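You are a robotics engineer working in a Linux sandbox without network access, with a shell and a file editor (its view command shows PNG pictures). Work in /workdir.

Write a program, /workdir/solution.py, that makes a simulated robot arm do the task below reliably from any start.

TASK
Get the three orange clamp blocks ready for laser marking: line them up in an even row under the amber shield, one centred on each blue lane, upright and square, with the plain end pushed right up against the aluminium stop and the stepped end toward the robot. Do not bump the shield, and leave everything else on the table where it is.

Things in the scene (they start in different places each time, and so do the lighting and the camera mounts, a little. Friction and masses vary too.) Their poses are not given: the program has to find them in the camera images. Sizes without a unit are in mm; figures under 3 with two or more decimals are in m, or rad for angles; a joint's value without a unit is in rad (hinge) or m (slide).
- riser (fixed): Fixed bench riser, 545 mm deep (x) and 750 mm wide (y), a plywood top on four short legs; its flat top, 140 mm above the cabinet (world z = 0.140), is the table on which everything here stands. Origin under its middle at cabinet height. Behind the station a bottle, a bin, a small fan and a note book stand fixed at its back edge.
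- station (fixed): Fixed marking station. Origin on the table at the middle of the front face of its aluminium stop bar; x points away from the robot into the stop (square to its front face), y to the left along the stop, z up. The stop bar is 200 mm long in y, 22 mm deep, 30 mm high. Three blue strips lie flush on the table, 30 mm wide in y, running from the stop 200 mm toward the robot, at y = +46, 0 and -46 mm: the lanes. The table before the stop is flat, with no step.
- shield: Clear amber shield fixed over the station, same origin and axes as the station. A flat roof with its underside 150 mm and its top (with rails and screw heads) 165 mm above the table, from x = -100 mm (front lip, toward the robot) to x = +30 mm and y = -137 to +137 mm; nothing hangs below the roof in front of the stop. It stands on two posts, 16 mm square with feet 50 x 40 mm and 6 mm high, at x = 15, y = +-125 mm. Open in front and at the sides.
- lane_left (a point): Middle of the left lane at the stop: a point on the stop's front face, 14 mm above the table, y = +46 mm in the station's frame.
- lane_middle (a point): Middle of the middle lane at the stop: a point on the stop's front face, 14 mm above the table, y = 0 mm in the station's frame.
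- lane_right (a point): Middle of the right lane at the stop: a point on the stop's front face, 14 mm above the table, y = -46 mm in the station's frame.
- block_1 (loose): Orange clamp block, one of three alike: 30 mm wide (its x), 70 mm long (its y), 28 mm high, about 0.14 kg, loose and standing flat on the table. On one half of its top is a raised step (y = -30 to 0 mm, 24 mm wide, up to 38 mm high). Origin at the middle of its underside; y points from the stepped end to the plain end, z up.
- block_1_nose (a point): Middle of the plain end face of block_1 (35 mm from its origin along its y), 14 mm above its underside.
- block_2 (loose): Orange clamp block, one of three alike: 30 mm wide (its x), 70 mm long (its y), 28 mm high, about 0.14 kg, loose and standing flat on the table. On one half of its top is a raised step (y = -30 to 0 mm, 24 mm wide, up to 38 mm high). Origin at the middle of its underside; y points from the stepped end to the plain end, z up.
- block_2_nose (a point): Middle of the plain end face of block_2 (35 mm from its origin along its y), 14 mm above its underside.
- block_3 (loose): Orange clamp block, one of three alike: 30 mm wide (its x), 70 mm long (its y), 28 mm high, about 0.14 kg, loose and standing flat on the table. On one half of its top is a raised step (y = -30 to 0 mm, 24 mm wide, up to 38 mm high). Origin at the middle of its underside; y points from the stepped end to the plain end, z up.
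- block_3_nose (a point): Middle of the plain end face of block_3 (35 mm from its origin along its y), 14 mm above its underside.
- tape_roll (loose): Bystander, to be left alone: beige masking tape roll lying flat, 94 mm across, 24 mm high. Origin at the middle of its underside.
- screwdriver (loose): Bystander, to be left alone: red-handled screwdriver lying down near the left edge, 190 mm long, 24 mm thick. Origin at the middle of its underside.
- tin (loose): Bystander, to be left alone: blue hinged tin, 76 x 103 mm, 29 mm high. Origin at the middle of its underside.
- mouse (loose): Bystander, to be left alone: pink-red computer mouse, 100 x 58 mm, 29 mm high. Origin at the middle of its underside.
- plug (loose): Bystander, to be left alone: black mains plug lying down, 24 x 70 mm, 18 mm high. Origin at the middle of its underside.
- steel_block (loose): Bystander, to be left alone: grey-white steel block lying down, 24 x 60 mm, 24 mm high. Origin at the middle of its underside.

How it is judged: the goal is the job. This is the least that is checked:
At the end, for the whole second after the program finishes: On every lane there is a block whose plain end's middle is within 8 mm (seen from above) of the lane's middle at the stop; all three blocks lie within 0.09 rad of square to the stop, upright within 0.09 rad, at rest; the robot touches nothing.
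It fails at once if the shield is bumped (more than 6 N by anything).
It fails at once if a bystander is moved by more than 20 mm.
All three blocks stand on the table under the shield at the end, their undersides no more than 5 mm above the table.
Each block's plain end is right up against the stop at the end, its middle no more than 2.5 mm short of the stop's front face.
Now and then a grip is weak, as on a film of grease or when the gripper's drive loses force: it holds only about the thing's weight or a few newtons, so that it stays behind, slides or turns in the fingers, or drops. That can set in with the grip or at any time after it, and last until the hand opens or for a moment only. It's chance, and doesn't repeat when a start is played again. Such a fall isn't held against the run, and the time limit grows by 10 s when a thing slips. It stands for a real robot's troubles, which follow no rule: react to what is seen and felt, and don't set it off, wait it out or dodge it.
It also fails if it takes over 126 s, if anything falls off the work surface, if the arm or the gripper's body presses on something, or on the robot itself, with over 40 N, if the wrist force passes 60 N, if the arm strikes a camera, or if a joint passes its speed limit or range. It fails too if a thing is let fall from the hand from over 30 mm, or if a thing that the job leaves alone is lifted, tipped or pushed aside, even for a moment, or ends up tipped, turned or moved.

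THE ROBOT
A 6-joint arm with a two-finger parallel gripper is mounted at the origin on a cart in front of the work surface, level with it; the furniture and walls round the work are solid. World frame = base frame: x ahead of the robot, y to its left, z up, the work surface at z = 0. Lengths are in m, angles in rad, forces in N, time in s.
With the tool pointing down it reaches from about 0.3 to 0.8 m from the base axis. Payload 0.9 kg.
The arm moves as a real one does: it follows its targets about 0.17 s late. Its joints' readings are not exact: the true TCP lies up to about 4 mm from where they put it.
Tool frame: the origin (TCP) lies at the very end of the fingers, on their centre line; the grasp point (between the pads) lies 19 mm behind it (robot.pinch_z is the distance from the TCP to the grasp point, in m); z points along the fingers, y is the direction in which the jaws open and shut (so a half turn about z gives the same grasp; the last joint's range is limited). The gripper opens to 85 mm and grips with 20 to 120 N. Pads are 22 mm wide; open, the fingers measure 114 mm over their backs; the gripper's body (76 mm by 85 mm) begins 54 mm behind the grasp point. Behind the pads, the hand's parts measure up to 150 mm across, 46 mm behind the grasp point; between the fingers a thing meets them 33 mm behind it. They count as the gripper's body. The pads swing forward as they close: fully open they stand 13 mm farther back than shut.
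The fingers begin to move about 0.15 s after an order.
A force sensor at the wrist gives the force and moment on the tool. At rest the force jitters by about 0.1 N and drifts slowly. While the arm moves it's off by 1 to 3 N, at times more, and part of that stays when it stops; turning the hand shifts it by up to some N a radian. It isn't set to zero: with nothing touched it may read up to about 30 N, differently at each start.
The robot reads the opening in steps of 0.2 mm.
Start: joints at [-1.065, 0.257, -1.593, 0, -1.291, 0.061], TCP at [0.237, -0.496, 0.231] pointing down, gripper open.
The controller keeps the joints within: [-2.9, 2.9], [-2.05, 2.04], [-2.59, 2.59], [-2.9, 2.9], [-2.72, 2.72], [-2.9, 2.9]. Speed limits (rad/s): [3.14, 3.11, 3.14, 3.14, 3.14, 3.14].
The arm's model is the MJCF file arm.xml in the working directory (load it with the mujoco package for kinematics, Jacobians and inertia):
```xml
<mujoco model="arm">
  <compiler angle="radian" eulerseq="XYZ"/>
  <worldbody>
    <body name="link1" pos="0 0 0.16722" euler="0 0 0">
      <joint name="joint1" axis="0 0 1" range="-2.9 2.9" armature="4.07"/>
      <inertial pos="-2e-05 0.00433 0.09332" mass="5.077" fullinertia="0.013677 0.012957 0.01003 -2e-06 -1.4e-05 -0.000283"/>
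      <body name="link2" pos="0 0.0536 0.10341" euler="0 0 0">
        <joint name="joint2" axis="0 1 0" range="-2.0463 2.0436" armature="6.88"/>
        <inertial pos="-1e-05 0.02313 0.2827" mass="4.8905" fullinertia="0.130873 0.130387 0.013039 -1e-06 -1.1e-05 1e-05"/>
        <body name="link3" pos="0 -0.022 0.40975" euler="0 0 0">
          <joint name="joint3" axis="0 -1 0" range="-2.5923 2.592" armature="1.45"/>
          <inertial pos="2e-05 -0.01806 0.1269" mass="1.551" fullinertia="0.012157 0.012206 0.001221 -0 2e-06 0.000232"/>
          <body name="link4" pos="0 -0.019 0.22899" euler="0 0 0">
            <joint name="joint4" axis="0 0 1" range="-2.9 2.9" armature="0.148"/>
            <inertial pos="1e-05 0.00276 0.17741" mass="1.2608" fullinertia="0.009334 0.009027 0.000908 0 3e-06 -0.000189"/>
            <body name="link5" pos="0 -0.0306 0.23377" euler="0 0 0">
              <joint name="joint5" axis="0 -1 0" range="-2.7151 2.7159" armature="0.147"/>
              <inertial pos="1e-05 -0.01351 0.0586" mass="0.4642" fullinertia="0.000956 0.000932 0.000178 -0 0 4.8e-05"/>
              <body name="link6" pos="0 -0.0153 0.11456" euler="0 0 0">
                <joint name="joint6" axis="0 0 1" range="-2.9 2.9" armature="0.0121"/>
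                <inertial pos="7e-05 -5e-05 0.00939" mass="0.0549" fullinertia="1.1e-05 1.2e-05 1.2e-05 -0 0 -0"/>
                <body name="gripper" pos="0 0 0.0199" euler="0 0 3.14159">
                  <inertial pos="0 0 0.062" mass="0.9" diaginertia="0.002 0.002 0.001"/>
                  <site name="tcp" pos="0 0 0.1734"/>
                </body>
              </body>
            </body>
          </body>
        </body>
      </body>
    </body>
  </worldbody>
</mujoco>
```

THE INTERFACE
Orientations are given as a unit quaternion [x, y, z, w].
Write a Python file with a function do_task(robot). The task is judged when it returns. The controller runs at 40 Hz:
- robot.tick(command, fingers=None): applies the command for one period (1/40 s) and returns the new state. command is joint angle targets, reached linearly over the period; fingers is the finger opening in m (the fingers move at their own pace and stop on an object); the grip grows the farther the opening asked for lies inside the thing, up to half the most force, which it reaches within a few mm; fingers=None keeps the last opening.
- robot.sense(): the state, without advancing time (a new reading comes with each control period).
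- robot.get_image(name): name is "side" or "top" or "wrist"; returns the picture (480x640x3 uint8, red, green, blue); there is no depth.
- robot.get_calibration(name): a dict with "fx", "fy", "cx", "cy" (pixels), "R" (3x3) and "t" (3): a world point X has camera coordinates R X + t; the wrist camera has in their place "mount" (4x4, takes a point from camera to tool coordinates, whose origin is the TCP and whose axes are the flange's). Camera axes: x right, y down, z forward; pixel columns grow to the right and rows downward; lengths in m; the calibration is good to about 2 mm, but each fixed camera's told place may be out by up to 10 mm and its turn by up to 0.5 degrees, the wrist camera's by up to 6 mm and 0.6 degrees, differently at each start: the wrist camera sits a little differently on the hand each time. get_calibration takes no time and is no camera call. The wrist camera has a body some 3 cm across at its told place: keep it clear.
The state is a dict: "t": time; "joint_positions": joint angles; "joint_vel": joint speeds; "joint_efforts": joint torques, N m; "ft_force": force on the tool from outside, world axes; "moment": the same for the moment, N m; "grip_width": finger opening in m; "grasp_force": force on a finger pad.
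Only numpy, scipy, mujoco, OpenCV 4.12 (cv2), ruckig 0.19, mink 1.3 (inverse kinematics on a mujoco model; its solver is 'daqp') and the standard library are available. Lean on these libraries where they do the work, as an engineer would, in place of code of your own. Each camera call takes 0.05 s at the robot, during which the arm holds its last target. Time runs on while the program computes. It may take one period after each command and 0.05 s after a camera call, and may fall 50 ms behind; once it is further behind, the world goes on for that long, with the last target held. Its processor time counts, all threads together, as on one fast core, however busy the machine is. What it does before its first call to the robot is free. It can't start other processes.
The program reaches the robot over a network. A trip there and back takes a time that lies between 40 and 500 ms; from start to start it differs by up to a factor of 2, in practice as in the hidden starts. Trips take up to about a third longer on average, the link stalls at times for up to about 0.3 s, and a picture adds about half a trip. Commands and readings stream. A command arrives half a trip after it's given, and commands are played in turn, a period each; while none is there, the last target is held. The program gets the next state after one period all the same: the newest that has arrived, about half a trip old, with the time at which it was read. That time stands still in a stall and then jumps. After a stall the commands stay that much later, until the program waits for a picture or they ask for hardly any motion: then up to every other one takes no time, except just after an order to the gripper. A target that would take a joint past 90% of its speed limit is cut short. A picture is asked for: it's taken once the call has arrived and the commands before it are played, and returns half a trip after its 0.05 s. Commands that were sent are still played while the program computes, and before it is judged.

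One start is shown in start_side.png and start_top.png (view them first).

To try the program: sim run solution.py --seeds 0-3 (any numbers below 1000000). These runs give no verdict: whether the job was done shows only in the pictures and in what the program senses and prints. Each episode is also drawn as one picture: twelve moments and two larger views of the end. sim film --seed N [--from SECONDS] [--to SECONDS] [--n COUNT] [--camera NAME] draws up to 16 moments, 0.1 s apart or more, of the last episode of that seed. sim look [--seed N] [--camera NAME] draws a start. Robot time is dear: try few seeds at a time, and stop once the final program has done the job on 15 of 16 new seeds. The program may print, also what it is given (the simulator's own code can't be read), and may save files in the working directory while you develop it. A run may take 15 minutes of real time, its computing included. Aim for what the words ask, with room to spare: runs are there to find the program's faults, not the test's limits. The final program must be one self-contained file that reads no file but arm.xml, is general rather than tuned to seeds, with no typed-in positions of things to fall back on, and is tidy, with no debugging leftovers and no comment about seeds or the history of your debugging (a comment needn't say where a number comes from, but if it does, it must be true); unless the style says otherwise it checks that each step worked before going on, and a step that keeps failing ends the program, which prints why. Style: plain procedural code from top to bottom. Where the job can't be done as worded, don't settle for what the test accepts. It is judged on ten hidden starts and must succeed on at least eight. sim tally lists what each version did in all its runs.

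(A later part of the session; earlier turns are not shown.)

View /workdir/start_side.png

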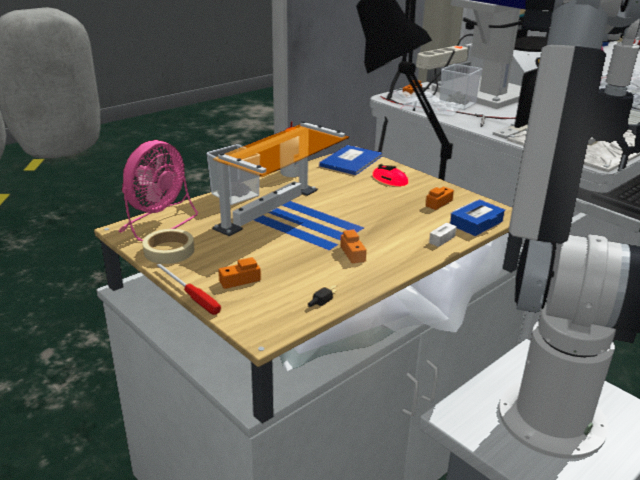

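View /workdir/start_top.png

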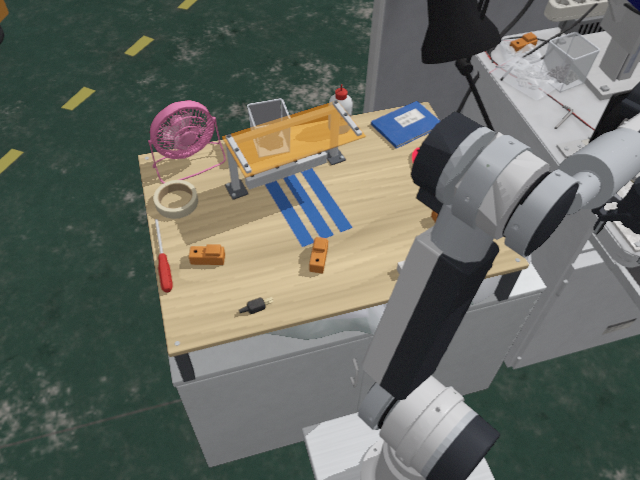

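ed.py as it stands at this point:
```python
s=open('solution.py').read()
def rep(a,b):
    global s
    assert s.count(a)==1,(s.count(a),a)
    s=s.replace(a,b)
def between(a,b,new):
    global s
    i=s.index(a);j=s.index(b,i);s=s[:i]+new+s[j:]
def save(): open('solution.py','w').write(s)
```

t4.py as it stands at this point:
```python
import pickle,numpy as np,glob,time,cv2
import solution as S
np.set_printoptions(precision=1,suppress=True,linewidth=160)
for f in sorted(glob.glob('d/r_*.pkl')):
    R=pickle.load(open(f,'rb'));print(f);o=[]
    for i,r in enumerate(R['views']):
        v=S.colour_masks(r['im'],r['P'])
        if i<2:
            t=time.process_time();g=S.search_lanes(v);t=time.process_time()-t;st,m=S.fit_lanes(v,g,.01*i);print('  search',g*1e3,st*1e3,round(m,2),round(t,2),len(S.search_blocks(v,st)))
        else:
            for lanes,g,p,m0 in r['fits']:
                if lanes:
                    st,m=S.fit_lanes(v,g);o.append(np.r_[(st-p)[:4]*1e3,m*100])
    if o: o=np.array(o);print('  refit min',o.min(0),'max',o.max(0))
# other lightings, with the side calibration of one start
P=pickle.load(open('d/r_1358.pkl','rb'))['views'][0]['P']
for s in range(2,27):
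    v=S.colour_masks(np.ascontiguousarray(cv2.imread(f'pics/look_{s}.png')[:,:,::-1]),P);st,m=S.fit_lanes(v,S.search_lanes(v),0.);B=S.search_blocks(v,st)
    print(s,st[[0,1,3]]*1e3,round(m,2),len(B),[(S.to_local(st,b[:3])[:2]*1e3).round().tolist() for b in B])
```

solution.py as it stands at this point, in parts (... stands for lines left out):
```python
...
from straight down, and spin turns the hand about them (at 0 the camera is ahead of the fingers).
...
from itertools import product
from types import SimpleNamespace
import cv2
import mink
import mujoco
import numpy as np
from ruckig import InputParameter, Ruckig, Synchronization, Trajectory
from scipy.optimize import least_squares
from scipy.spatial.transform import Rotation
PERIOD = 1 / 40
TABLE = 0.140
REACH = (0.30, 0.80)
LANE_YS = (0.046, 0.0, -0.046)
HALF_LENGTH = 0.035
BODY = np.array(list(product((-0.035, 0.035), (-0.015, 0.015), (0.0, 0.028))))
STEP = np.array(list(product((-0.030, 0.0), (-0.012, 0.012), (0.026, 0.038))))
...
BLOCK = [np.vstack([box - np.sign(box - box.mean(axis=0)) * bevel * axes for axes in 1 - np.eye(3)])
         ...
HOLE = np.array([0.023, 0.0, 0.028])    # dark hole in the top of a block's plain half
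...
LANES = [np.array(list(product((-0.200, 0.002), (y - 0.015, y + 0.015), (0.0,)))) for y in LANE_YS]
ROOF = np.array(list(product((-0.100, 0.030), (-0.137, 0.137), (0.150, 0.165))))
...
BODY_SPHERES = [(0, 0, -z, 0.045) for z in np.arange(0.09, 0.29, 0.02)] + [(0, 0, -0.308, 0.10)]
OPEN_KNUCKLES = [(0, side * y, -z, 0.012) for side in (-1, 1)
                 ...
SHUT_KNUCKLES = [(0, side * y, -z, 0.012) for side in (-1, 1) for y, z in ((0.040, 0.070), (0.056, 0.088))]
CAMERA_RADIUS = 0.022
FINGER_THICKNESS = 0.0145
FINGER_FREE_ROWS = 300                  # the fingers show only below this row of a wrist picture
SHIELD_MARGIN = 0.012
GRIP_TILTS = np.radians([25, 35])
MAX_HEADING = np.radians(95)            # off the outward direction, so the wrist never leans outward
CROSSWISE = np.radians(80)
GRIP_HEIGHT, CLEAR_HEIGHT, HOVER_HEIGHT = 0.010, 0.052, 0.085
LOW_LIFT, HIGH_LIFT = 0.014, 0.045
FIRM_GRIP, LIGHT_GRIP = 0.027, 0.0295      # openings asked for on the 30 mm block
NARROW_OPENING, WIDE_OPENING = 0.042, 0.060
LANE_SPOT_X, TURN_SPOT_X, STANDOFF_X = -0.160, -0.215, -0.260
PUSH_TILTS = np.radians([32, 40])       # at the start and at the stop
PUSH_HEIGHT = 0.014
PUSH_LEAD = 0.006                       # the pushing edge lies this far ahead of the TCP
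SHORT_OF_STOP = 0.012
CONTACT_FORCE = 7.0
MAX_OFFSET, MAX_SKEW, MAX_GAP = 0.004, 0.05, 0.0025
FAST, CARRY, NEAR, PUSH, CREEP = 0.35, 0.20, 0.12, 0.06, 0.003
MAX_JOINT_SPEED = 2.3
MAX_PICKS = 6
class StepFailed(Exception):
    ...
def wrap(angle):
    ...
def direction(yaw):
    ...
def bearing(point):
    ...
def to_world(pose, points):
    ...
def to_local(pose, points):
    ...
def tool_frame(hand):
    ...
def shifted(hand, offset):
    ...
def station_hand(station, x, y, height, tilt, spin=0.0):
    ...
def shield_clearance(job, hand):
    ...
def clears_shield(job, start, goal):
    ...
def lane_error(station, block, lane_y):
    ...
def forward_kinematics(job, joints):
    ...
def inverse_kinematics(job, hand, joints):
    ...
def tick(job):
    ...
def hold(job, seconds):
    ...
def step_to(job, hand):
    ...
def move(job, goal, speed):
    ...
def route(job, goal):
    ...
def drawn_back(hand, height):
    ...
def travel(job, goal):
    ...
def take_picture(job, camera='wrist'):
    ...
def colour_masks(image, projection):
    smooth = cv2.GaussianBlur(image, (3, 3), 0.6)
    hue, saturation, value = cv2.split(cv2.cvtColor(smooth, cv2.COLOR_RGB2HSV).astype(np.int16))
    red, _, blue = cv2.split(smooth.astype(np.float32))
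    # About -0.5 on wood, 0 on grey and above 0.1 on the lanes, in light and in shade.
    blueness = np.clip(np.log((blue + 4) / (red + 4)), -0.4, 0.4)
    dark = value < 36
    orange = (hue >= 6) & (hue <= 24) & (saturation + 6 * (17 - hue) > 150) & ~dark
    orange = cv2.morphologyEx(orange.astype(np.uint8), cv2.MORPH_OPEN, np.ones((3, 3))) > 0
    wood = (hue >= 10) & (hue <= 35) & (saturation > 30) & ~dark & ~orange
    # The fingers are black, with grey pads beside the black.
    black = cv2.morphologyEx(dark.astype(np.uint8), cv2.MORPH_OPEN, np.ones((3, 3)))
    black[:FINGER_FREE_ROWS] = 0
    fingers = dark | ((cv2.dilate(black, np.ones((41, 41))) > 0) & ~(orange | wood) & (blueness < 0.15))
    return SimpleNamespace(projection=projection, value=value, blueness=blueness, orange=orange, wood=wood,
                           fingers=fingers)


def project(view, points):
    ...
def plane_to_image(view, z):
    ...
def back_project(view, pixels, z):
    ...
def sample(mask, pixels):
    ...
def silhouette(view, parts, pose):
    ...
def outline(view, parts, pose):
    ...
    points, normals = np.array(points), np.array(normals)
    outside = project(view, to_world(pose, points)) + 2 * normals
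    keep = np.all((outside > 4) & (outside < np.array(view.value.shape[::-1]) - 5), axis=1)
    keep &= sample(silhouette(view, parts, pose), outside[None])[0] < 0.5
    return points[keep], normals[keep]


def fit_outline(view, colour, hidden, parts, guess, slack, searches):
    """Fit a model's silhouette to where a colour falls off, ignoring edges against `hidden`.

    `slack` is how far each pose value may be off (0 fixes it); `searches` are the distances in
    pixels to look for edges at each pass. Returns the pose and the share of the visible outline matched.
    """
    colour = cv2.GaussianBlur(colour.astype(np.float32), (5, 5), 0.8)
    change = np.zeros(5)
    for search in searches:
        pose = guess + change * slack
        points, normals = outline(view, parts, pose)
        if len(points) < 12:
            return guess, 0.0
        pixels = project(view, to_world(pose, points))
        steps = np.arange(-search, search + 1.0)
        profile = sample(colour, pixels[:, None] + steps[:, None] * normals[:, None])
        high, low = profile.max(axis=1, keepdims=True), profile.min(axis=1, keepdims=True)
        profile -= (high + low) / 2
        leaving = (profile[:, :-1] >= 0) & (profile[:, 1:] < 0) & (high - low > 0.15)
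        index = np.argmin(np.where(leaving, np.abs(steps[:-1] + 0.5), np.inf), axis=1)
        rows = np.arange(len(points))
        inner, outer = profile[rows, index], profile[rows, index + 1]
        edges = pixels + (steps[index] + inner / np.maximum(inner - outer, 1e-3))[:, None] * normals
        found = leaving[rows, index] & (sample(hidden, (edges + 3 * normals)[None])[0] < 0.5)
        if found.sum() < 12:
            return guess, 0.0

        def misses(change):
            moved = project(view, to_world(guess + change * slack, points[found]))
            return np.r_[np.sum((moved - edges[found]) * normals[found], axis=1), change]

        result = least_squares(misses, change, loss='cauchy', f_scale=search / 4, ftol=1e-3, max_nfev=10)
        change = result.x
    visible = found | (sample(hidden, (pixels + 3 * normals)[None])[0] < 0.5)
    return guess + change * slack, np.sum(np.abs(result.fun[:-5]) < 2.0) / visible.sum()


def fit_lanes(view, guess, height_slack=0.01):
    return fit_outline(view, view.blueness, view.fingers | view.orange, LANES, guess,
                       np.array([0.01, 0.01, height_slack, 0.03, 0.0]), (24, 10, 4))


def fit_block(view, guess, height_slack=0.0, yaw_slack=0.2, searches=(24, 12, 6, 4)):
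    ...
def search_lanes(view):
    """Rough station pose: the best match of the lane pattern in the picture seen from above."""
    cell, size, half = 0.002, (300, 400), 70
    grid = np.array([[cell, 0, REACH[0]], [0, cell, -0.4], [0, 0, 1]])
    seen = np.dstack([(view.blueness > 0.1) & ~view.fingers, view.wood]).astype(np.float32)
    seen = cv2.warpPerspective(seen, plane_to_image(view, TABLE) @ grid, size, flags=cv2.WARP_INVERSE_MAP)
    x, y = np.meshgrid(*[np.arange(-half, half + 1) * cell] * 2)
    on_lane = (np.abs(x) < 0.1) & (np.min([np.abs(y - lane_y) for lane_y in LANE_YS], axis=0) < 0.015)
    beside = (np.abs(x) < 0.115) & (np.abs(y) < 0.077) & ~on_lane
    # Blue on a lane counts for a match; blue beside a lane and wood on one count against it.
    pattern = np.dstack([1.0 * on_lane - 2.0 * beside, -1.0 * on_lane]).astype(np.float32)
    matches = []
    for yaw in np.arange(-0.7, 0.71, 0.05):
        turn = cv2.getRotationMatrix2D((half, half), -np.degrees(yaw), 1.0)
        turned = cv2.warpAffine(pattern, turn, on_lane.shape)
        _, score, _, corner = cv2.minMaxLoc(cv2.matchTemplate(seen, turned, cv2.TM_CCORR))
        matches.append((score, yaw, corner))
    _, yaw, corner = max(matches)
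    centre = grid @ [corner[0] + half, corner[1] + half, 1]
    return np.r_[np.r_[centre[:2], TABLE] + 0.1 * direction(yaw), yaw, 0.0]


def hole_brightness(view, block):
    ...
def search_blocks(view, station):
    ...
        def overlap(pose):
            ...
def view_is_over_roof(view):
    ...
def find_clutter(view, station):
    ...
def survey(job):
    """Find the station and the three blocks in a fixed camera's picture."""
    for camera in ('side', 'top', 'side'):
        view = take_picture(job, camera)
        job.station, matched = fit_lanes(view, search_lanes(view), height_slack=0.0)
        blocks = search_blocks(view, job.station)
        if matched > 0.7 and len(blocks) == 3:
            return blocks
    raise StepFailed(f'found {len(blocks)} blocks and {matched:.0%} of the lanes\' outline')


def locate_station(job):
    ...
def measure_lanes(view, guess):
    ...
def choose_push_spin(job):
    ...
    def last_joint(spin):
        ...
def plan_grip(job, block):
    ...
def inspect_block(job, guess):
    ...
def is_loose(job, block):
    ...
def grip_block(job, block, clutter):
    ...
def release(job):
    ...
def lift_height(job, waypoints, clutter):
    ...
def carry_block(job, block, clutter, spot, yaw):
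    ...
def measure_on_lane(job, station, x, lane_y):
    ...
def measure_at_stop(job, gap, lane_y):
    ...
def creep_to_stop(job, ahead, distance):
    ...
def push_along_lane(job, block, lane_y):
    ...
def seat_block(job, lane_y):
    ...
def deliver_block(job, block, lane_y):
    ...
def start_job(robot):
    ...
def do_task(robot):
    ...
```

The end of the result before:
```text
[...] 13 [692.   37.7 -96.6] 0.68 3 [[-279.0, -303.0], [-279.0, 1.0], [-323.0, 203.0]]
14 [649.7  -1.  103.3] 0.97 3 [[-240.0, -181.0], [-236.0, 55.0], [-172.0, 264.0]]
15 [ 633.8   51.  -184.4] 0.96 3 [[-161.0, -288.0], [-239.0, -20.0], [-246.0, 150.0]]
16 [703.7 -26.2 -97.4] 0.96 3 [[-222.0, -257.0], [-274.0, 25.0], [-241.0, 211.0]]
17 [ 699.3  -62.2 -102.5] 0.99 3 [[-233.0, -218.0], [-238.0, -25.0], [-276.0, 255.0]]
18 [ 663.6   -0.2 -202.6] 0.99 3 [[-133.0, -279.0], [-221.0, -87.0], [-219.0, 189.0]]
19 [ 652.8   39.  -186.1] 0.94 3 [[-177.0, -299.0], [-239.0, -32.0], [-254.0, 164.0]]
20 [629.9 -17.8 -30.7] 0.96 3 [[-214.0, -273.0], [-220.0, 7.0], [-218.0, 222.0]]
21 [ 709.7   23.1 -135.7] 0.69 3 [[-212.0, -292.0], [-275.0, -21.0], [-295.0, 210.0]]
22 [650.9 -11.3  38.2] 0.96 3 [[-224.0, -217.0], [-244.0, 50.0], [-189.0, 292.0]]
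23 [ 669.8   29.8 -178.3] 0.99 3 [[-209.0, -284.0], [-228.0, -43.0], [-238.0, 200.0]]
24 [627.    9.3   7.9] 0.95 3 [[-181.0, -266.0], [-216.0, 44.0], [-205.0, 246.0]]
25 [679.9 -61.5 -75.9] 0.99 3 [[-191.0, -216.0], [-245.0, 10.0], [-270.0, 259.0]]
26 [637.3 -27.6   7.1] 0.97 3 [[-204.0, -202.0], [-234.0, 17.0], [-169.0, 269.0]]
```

```bash
cd /workdir; cat > t5.py <<'E'
import pickle,numpy as np,glob,time,cv2
import solution as S
np.set_printoptions(precision=1,suppress=True,linewidth=160)
out=[]
def draw(im,v,st):
    o=im[:,:,::-1].copy();pts,nn=S.outline(v,S.LANES,st)
    for u in S.project(v,S.to_world(st,pts)): cv2.circle(o,tuple(u.round().astype(int)),1,(0,255,0),-1)
    out.append(o)
for f in ['d/r_9956.pkl','d/r_5736.pkl']:
    R=pickle.load(open(f,'rb'))
    for i,r in enumerate(R['views'][2:]):
        v=S.colour_masks(r['im'],r['P'])
        for lanes,g,p,m0 in r['fits']:
            if lanes:
                st,m=S.fit_lanes(v,g)
                if abs(st-p)[0]>.001 or m<.88: print(f,i+2,(st-p)*1e3,m);draw(r['im'],v,st)
P=pickle.load(open('d/r_1358.pkl','rb'))['views'][0]['P']
for s in (2,13):
    im=np.ascontiguousarray(cv2.imread(f'pics/look_{s}.png')[:,:,::-1]);v=S.colour_masks(im,P);st,m=S.fit_lanes(v,S.search_lanes(v),0.);draw(im,v,st);out[-1]=cv2.resize(out[-1][160:280,220:380],(640,480))
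while len(out)%3: out.append(out[0]*0)
cv2.imwrite('pics/m.png',np.vstack([np.hstack(out[k:k+3]) for k in range(0,len(out),3)]))
E
python t5.py
```

View /workdir/pics/m.png

```text
d/r_9956.pkl 5 [-2.5  0.2  0.1  0.4  0. ] 0.9921875
d/r_9956.pkl 12 [-6.3  0.5  0.2  0.3  0. ] 0.9629629629629629
d/r_9956.pkl 19 [-5.6  0.6  0.2  0.5  0. ] 0.9291338582677166
d/r_9956.pkl 23 [-0.1  0.1  0.1  1.   0. ] 0.8623853211009175
d/r_5736.pkl 15 [-0.1  0.1  0.2  0.4  0. ] 0.8726591760299626
```

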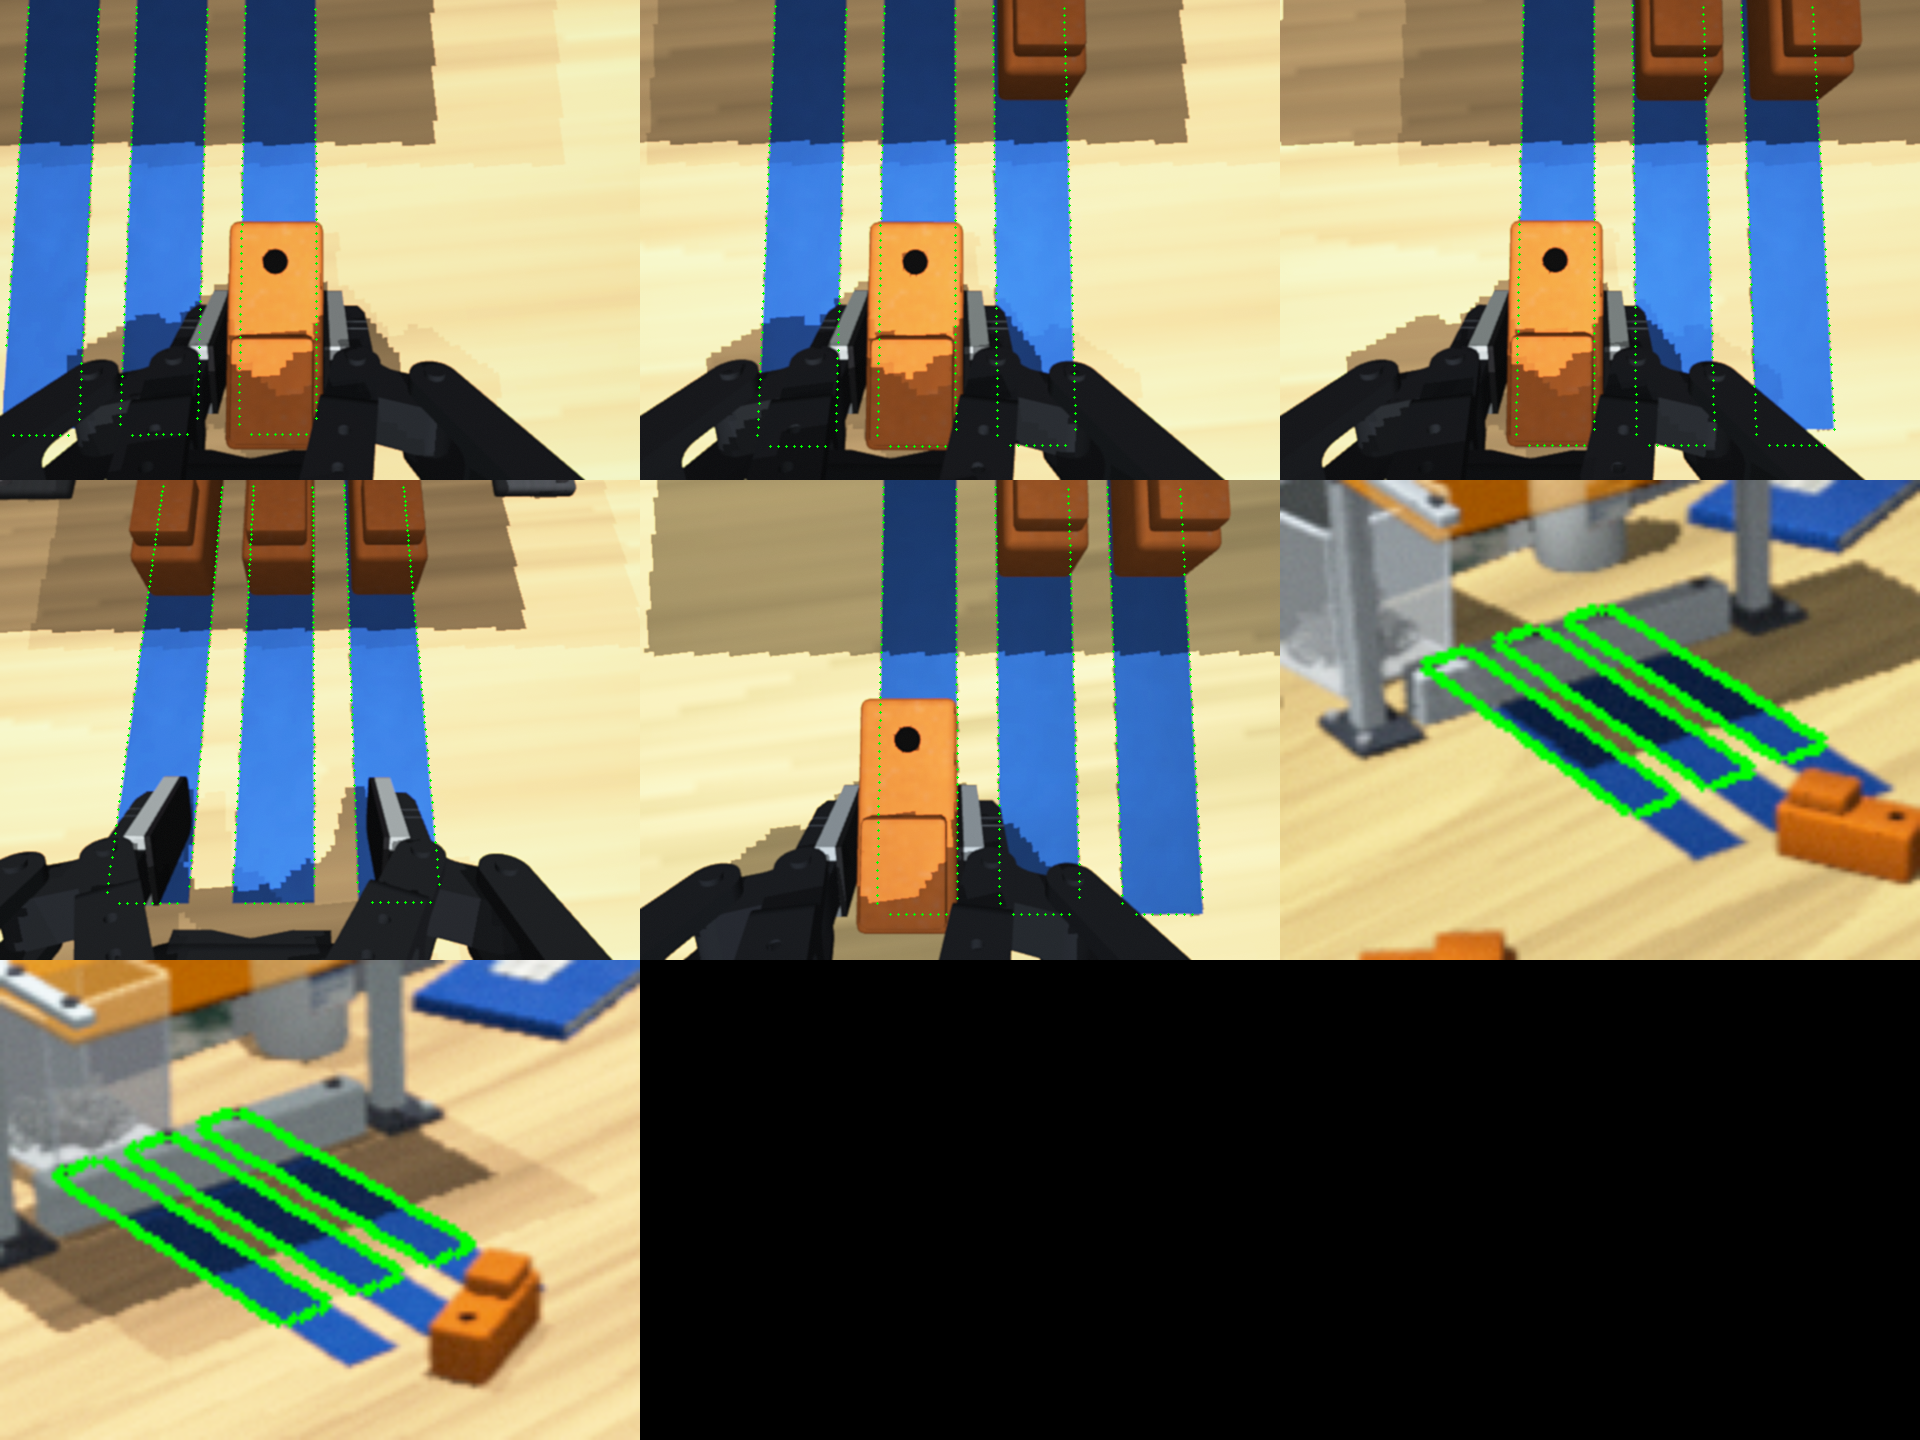

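```bash
cd /workdir; python - <<'E'
from ed import *
rep("    dark = value < 36\n","    dark = (value < 36) & (np.abs(blue - red) < 14)\n")
rep("        found = leaving[rows, index] & (sample(hidden, (edges + 3 * normals)[None])[0] < 0.5)\n",
"        found = leaving[rows, index] & in_plain_sight(hidden, edges, normals)\n")
rep("found | (sample(hidden, (pixels + 3 * normals)[None])[0] < 0.5)","found | in_plain_sight(hidden, pixels, normals)")
rep("def fit_outline(",'''def in_plain_sight(hidden, pixels, normals):
    return sample(hidden, np.stack([pixels - 3 * normals, pixels + 3 * normals])).max(axis=0) < 0.5


def fit_outline(''')
rep("(view.blueness > 0.1) & ~view.fingers, view.wood","np.clip(4 * (view.blueness - 0.1), 0, 1) * ~view.fingers, view.wood")
rep("beside = (np.abs(x) < 0.115) &","beside = (x > -0.135) & (x < 0.1) &")
rep("0.002, (300, 400), 70","0.002, (300, 400), 76")
rep("if matched > 0.7 and len(blocks) == 3","if matched > 0.6 and len(blocks) == 3")
save()
E
python t4.py | cut -c1-110
```

```text
d/r_1358.pkl
  search [680.   45.9 140.  200.    0. ] [681.2  44.8 140.  182.3   0. ] 0.99 0.27 3
  search [684.   51.9 140.  200.    0. ] [684.9  50.6 141.5 188.8   0. ] 1.0 0.2 1
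  refit min [-1.  -0.8 -0.1 -0.8 98.4] max [  0.1   0.    0.7   0.8 100. ]
d/r_2913.pkl
  search [ 670.9   31.1  140.  -150.     0. ] [ 669.1   30.6  140.  -156.3    0. ] 0.99 0.2 3
  search [ 696.9   17.1  140.  -150.     0. ] [ 697.4   15.7  145.4 -158.6    0. ] 1.0 0.23 1
  refit min [-0.  -0.1 -0.1  0.1 77.5] max [ 0.   0.   0.2  0.7 93.9]
d/r_5736.pkl
  search [ 687.5   56.   140.  -100.     0. ] [ 686.3   54.3  140.  -120.3    0. ] 0.99 0.21 3
  search [ 683.5   50.   140.  -100.     0. ] [ 683.7   47.3  147.3 -123.1    0. ] 1.0 0.2 2
  refit min [-0.3 -0.1 -0.2 -0.3 95.5] max [  0.1   0.6   0.4   2.7 100. ]
d/r_8992.pkl
  search [675.9 -15.  140.   50.    0. ] [675.6 -12.4 140.   70.6   0. ] 0.97 0.2 3
  search [681.9 -21.  140.   50.    0. ] [684.3 -17.2 140.3  72.7   0. ] 1.0 0.2 1
  refit min [ -0.5   0.2   0.5   1.4 100. ] max [ -0.5   0.2   0.5   1.5 100. ]
d/r_9956.pkl
  search [ 693.5   34.   140.  -100.     0. ] [695.9  34.8 140.  -83.    0. ] 0.99 0.19 3
  search [ 699.5   30.   140.  -100.     0. ] [701.2  31.5 142.5 -83.9   0. ] 1.0 0.2 1
  refit min [-6.3 -0.1 -0.1 -0.6 96.7] max [  0.1   0.5   0.5   0.9 100. ]
2 [ 683.   -18.2 -166.1] 0.7 3 [[-228.0, -253.0], [-296.0, -1.0], [-296.0, 226.0]]
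3 [651.7 -55.6 -47.5] 0.98 3 [[-216.0, -211.0], [-219.0, -1.0], [-232.0, 259.0]]
4 [ 642.6   28.6 -191.2] 0.93 3 [[-197.0, -247.0], [-224.0, -28.0], [-243.0, 178.0]]
5 [678.6   2.7 -93.2] 0.99 3 [[-197.0, -281.0], [-266.0, 5.0], [-279.0, 188.0]]
6 [ 668.4  -43.  -106.8] 0.99 3 [[-228.0, -226.0], [-228.0, -28.0], [-199.0, 248.0]]
7 [ 661.5   39.1 -153.6] 0.99 3 [[-208.0, -301.0], [-223.0, -54.0], [-250.0, 190.0]]
8 [653.9  25.7 118. ] 0.97 3 [[-260.0, -287.0], [-250.0, -10.0], [-162.0, 212.0]]
9 [653.2 -36.1  35.2] 0.99 3 [[-273.0, -182.0], [-264.0, 46.0], [-180.0, 293.0]]
10 [ 665.9  -24.3 -163.6] 0.98 3 [[-196.0, -226.0], [-252.0, 36.0], [-246.0, 201.0]]
11 [ 629.8   -4.7 -221.6] 0.95 3 [[-150.0, -280.0], [-199.0, -21.0], [-259.0, 205.0]]
12 [ 624.5   48.2 -159.2] 0.99 3 [[-193.0, -318.0], [-208.0, -24.0], [-241.0, 153.0]]
13 [692.   37.7 -96.6] 0.68 3 [[-279.0, -303.0], [-279.0, 1.0], [-323.0, 203.0]]
14 [649.7  -1.1 102.2] 0.98 3 [[-240.0, -181.0], [-236.0, 55.0], [-173.0, 264.0]]
15 [ 633.8   51.  -184.4] 0.96 3 [[-162.0, -288.0], [-239.0, -20.0], [-246.0, 150.0]]
16 [703.5 -26.2 -97.3] 0.96 3 [[-222.0, -257.0], [-274.0, 25.0], [-241.0, 211.0]]
17 [ 699.2  -62.2 -102.5] 0.99 3 [[-233.0, -218.0], [-238.0, -25.0], [-276.0, 255.0]]
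18 [ 663.6   -0.2 -202.6] 0.99 3 [[-133.0, -279.0], [-221.0, -87.0], [-219.0, 189.0]]
19 [ 652.8   39.  -185.8] 0.95 3 [[-177.0, -299.0], [-239.0, -32.0], [-254.0, 164.0]]
20 [629.9 -17.8 -31.3] 0.99 3 [[-213.0, -273.0], [-220.0, 7.0], [-218.0, 222.0]]
21 [ 709.7   23.1 -135.6] 0.69 3 [[-212.0, -292.0], [-275.0, -21.0], [-295.0, 210.0]]
22 [650.9 -11.3  38.2] 0.97 3 [[-224.0, -217.0], [-244.0, 50.0], [-189.0, 292.0]]
23 [ 669.8   29.8 -178.3] 0.99 3 [[-209.0, -284.0], [-228.0, -43.0], [-238.0, 200.0]]
24 [627.1   9.3   7.9] 0.97 3 [[-181.0, -266.0], [-216.0, 44.0], [-205.0, 246.0]]
25 [679.8 -61.5 -76.1] 0.99 3 [[-191.0, -217.0], [-245.0, 10.0], [-270.0, 259.0]]
26 [637.3 -27.6   7.2] 0.98 3 [[-204.0, -202.0], [-234.0, 17.0], [-169.0, 269.0]]
```

```bash
cd /workdir; python - <<'E'
from ed import *
between("        steps = np.arange(-search","        if found.sum() < 12","""        edges, found = nearest_edges(colour, pixels, normals, search)
        found &= in_plain_sight(hidden, edges, normals)
""")
rep("def in_plain_sight(",'''def nearest_edges(colour, pixels, normals, search):
    """Along each normal, the nearest place where the colour falls steeply, and whether there is one."""
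    steps = np.arange(-search - 3.0, search + 4.0)
    profile = sample(colour, pixels[:, None] + steps[:, None] * normals[:, None])
    fall = profile[:, :-4] - profile[:, 4:]
    before, here, after, steps = fall[:, :-2], fall[:, 1:-1], fall[:, 2:], steps[3:-3]
    peaks = (here > 0.14) & (here >= before) & (here > after)
    offsets = steps + (after - before) / np.maximum(2 * (2 * here - before - after), 1e-6)
    nearest = np.arange(len(pixels)), np.argmin(np.where(peaks, np.abs(steps), np.inf), axis=1)
    return pixels + (peaks * offsets)[nearest][:, None] * normals, peaks[nearest]


def in_plain_sight(''')
rep('''def fit_lanes(view, guess, height_slack=0.01):''','''def fit_lanes(view, guess, height_slack=0.01, searches=(24, 10, 4)):''')
rep("0.03, 0.0]), (24, 10, 4))","0.03, 0.0]), searches)")
rep("search_lanes(view), height_slack=0.0)","search_lanes(view), height_slack=0.0, searches=(5, 3))")
rep("if matched > 0.6 and len(blocks) == 3","if matched > 0.7 and len(blocks) == 3")
save()
E
sed -i 's/S.fit_lanes(v,S.search_lanes(v),0.)/S.fit_lanes(v,S.search_lanes(v),0.,(5,3))/; s/S.fit_lanes(v,g,.01\*i)/S.fit_lanes(v,g,.01*i,(24,10,4) if i else (5,3))/' t4.py t5.py; python t4.py | cut -c1-110; python t5.py
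```

```text
d/r_1358.pkl
  search [680.   45.9 140.  200.    0. ] [681.2  44.8 140.  182.9   0. ] 0.99 0.2 3
  search [684.   51.9 140.  200.    0. ] [684.9  50.6 141.5 188.9   0. ] 1.0 0.2 1
  refit min [-1.  -0.9 -0.1 -0.9 98.4] max [  0.1   0.    0.7   1.8 100. ]
d/r_2913.pkl
  search [ 670.9   31.1  140.  -150.     0. ] [ 668.9   30.7  140.  -155.2    0. ] 0.99 0.21 3
  search [ 696.9   17.1  140.  -150.     0. ] [ 697.4   15.7  145.5 -158.5    0. ] 1.0 0.28 1
  refit min [-0.1 -0.1 -0.2  0.1 77.6] max [ 0.   0.   0.3  1.1 93.9]
d/r_5736.pkl
  search [ 687.5   56.   140.  -100.     0. ] [ 686.3   54.3  140.  -119.8    0. ] 0.99 0.24 3
  search [ 683.5   50.   140.  -100.     0. ] [ 683.7   47.3  147.3 -123.1    0. ] 1.0 0.2 2
  refit min [-0.4 -0.  -0.2 -0.3 95.8] max [  0.1   0.9   0.6   4.6 100. ]
d/r_8992.pkl
  search [675.9 -15.  140.   50.    0. ] [674.6 -12.4 140.   71.4   0. ] 0.97 0.21 3
  search [681.9 -21.  140.   50.    0. ] [684.2 -17.2 140.4  72.9   0. ] 1.0 0.2 1
  refit min [ -0.6   0.2   0.5   1.4 100. ] max [ -0.5   0.2   0.6   1.5 100. ]
d/r_9956.pkl
  search [ 693.5   34.   140.  -100.     0. ] [695.9  34.9 140.  -82.3   0. ] 0.99 0.21 3
  search [ 699.5   30.   140.  -100.     0. ] [701.2  31.5 142.5 -83.9   0. ] 1.0 0.2 1
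  refit min [-6.3 -0.1 -0.1 -1.1 97.1] max [  0.1   0.5   0.5   1.3 100. ]
2 [ 619.3   -7.6 -167.3] 0.96 3 [[-163.0, -254.0], [-231.0, -1.0], [-231.0, 226.0]]
3 [652.7 -55.6 -46.6] 0.99 3 [[-217.0, -211.0], [-220.0, -1.0], [-232.0, 259.0]]
4 [ 643.    28.7 -189.9] 0.91 3 [[-198.0, -247.0], [-225.0, -28.0], [-243.0, 178.0]]
5 [678.7   2.9 -92. ] 0.99 3 [[-197.0, -281.0], [-266.0, 5.0], [-279.0, 188.0]]
6 [ 668.6  -42.9 -106.2] 0.99 3 [[-229.0, -226.0], [-228.0, -28.0], [-199.0, 248.0]]
7 [ 661.6   39.2 -152.7] 0.99 3 [[-208.0, -301.0], [-223.0, -53.0], [-249.0, 190.0]]
8 [653.6  25.8 118.9] 0.98 3 [[-260.0, -287.0], [-250.0, -9.0], [-161.0, 212.0]]
9 [653.2 -36.   36.6] 0.99 3 [[-273.0, -182.0], [-264.0, 46.0], [-180.0, 293.0]]
10 [ 665.9  -24.2 -161.6] 0.98 3 [[-196.0, -226.0], [-252.0, 37.0], [-245.0, 202.0]]
11 [ 629.9   -4.8 -221. ] 0.95 3 [[-150.0, -279.0], [-199.0, -20.0], [-259.0, 206.0]]
12 [ 624.3   48.3 -158.2] 0.99 3 [[-193.0, -318.0], [-208.0, -24.0], [-241.0, 153.0]]
13 [ 631.    43.3 -100.3] 0.96 3 [[-217.0, -303.0], [-218.0, 1.0], [-263.0, 203.0]]
14 [649.8  -1.2 101.3] 0.99 3 [[-240.0, -181.0], [-237.0, 55.0], [-173.0, 264.0]]
15 [ 633.5   51.1 -183.6] 0.98 3 [[-161.0, -288.0], [-239.0, -19.0], [-245.0, 150.0]]
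16 [704.8 -26.2 -96.4] 0.96 3 [[-223.0, -257.0], [-275.0, 25.0], [-242.0, 211.0]]
17 [ 701.   -62.3 -102.1] 0.99 3 [[-235.0, -218.0], [-240.0, -25.0], [-278.0, 255.0]]
18 [ 663.5   -0.1 -201.9] 0.99 3 [[-133.0, -279.0], [-221.0, -87.0], [-218.0, 189.0]]
19 [ 652.6   39.2 -184.6] 0.96 3 [[-177.0, -299.0], [-239.0, -31.0], [-254.0, 164.0]]
20 [629.8 -17.8 -30.2] 0.99 3 [[-214.0, -273.0], [-220.0, 7.0], [-218.0, 222.0]]
21 [ 646.    31.7 -134.9] 0.96 3 [[-148.0, -291.0], [-210.0, -21.0], [-230.0, 211.0]]
22 [650.  -11.3  39. ] 0.97 3 [[-224.0, -217.0], [-243.0, 50.0], [-188.0, 293.0]]
23 [ 669.9   30.  -176.7] 0.99 3 [[-209.0, -284.0], [-228.0, -43.0], [-238.0, 200.0]]
24 [626.3   9.3   8.6] 0.97 3 [[-180.0, -266.0], [-215.0, 44.0], [-204.0, 246.0]]
25 [679.9 -61.4 -75.5] 1.0 3 [[-191.0, -217.0], [-245.0, 10.0], [-269.0, 259.0]]
26 [637.5 -27.5   8.7] 0.99 3 [[-205.0, -202.0], [-234.0, 17.0], [-169.0, 269.0]]
d/r_9956.pkl 12 [-6.3  0.5  0.2  0.4  0. ] 0.970954356846473
```

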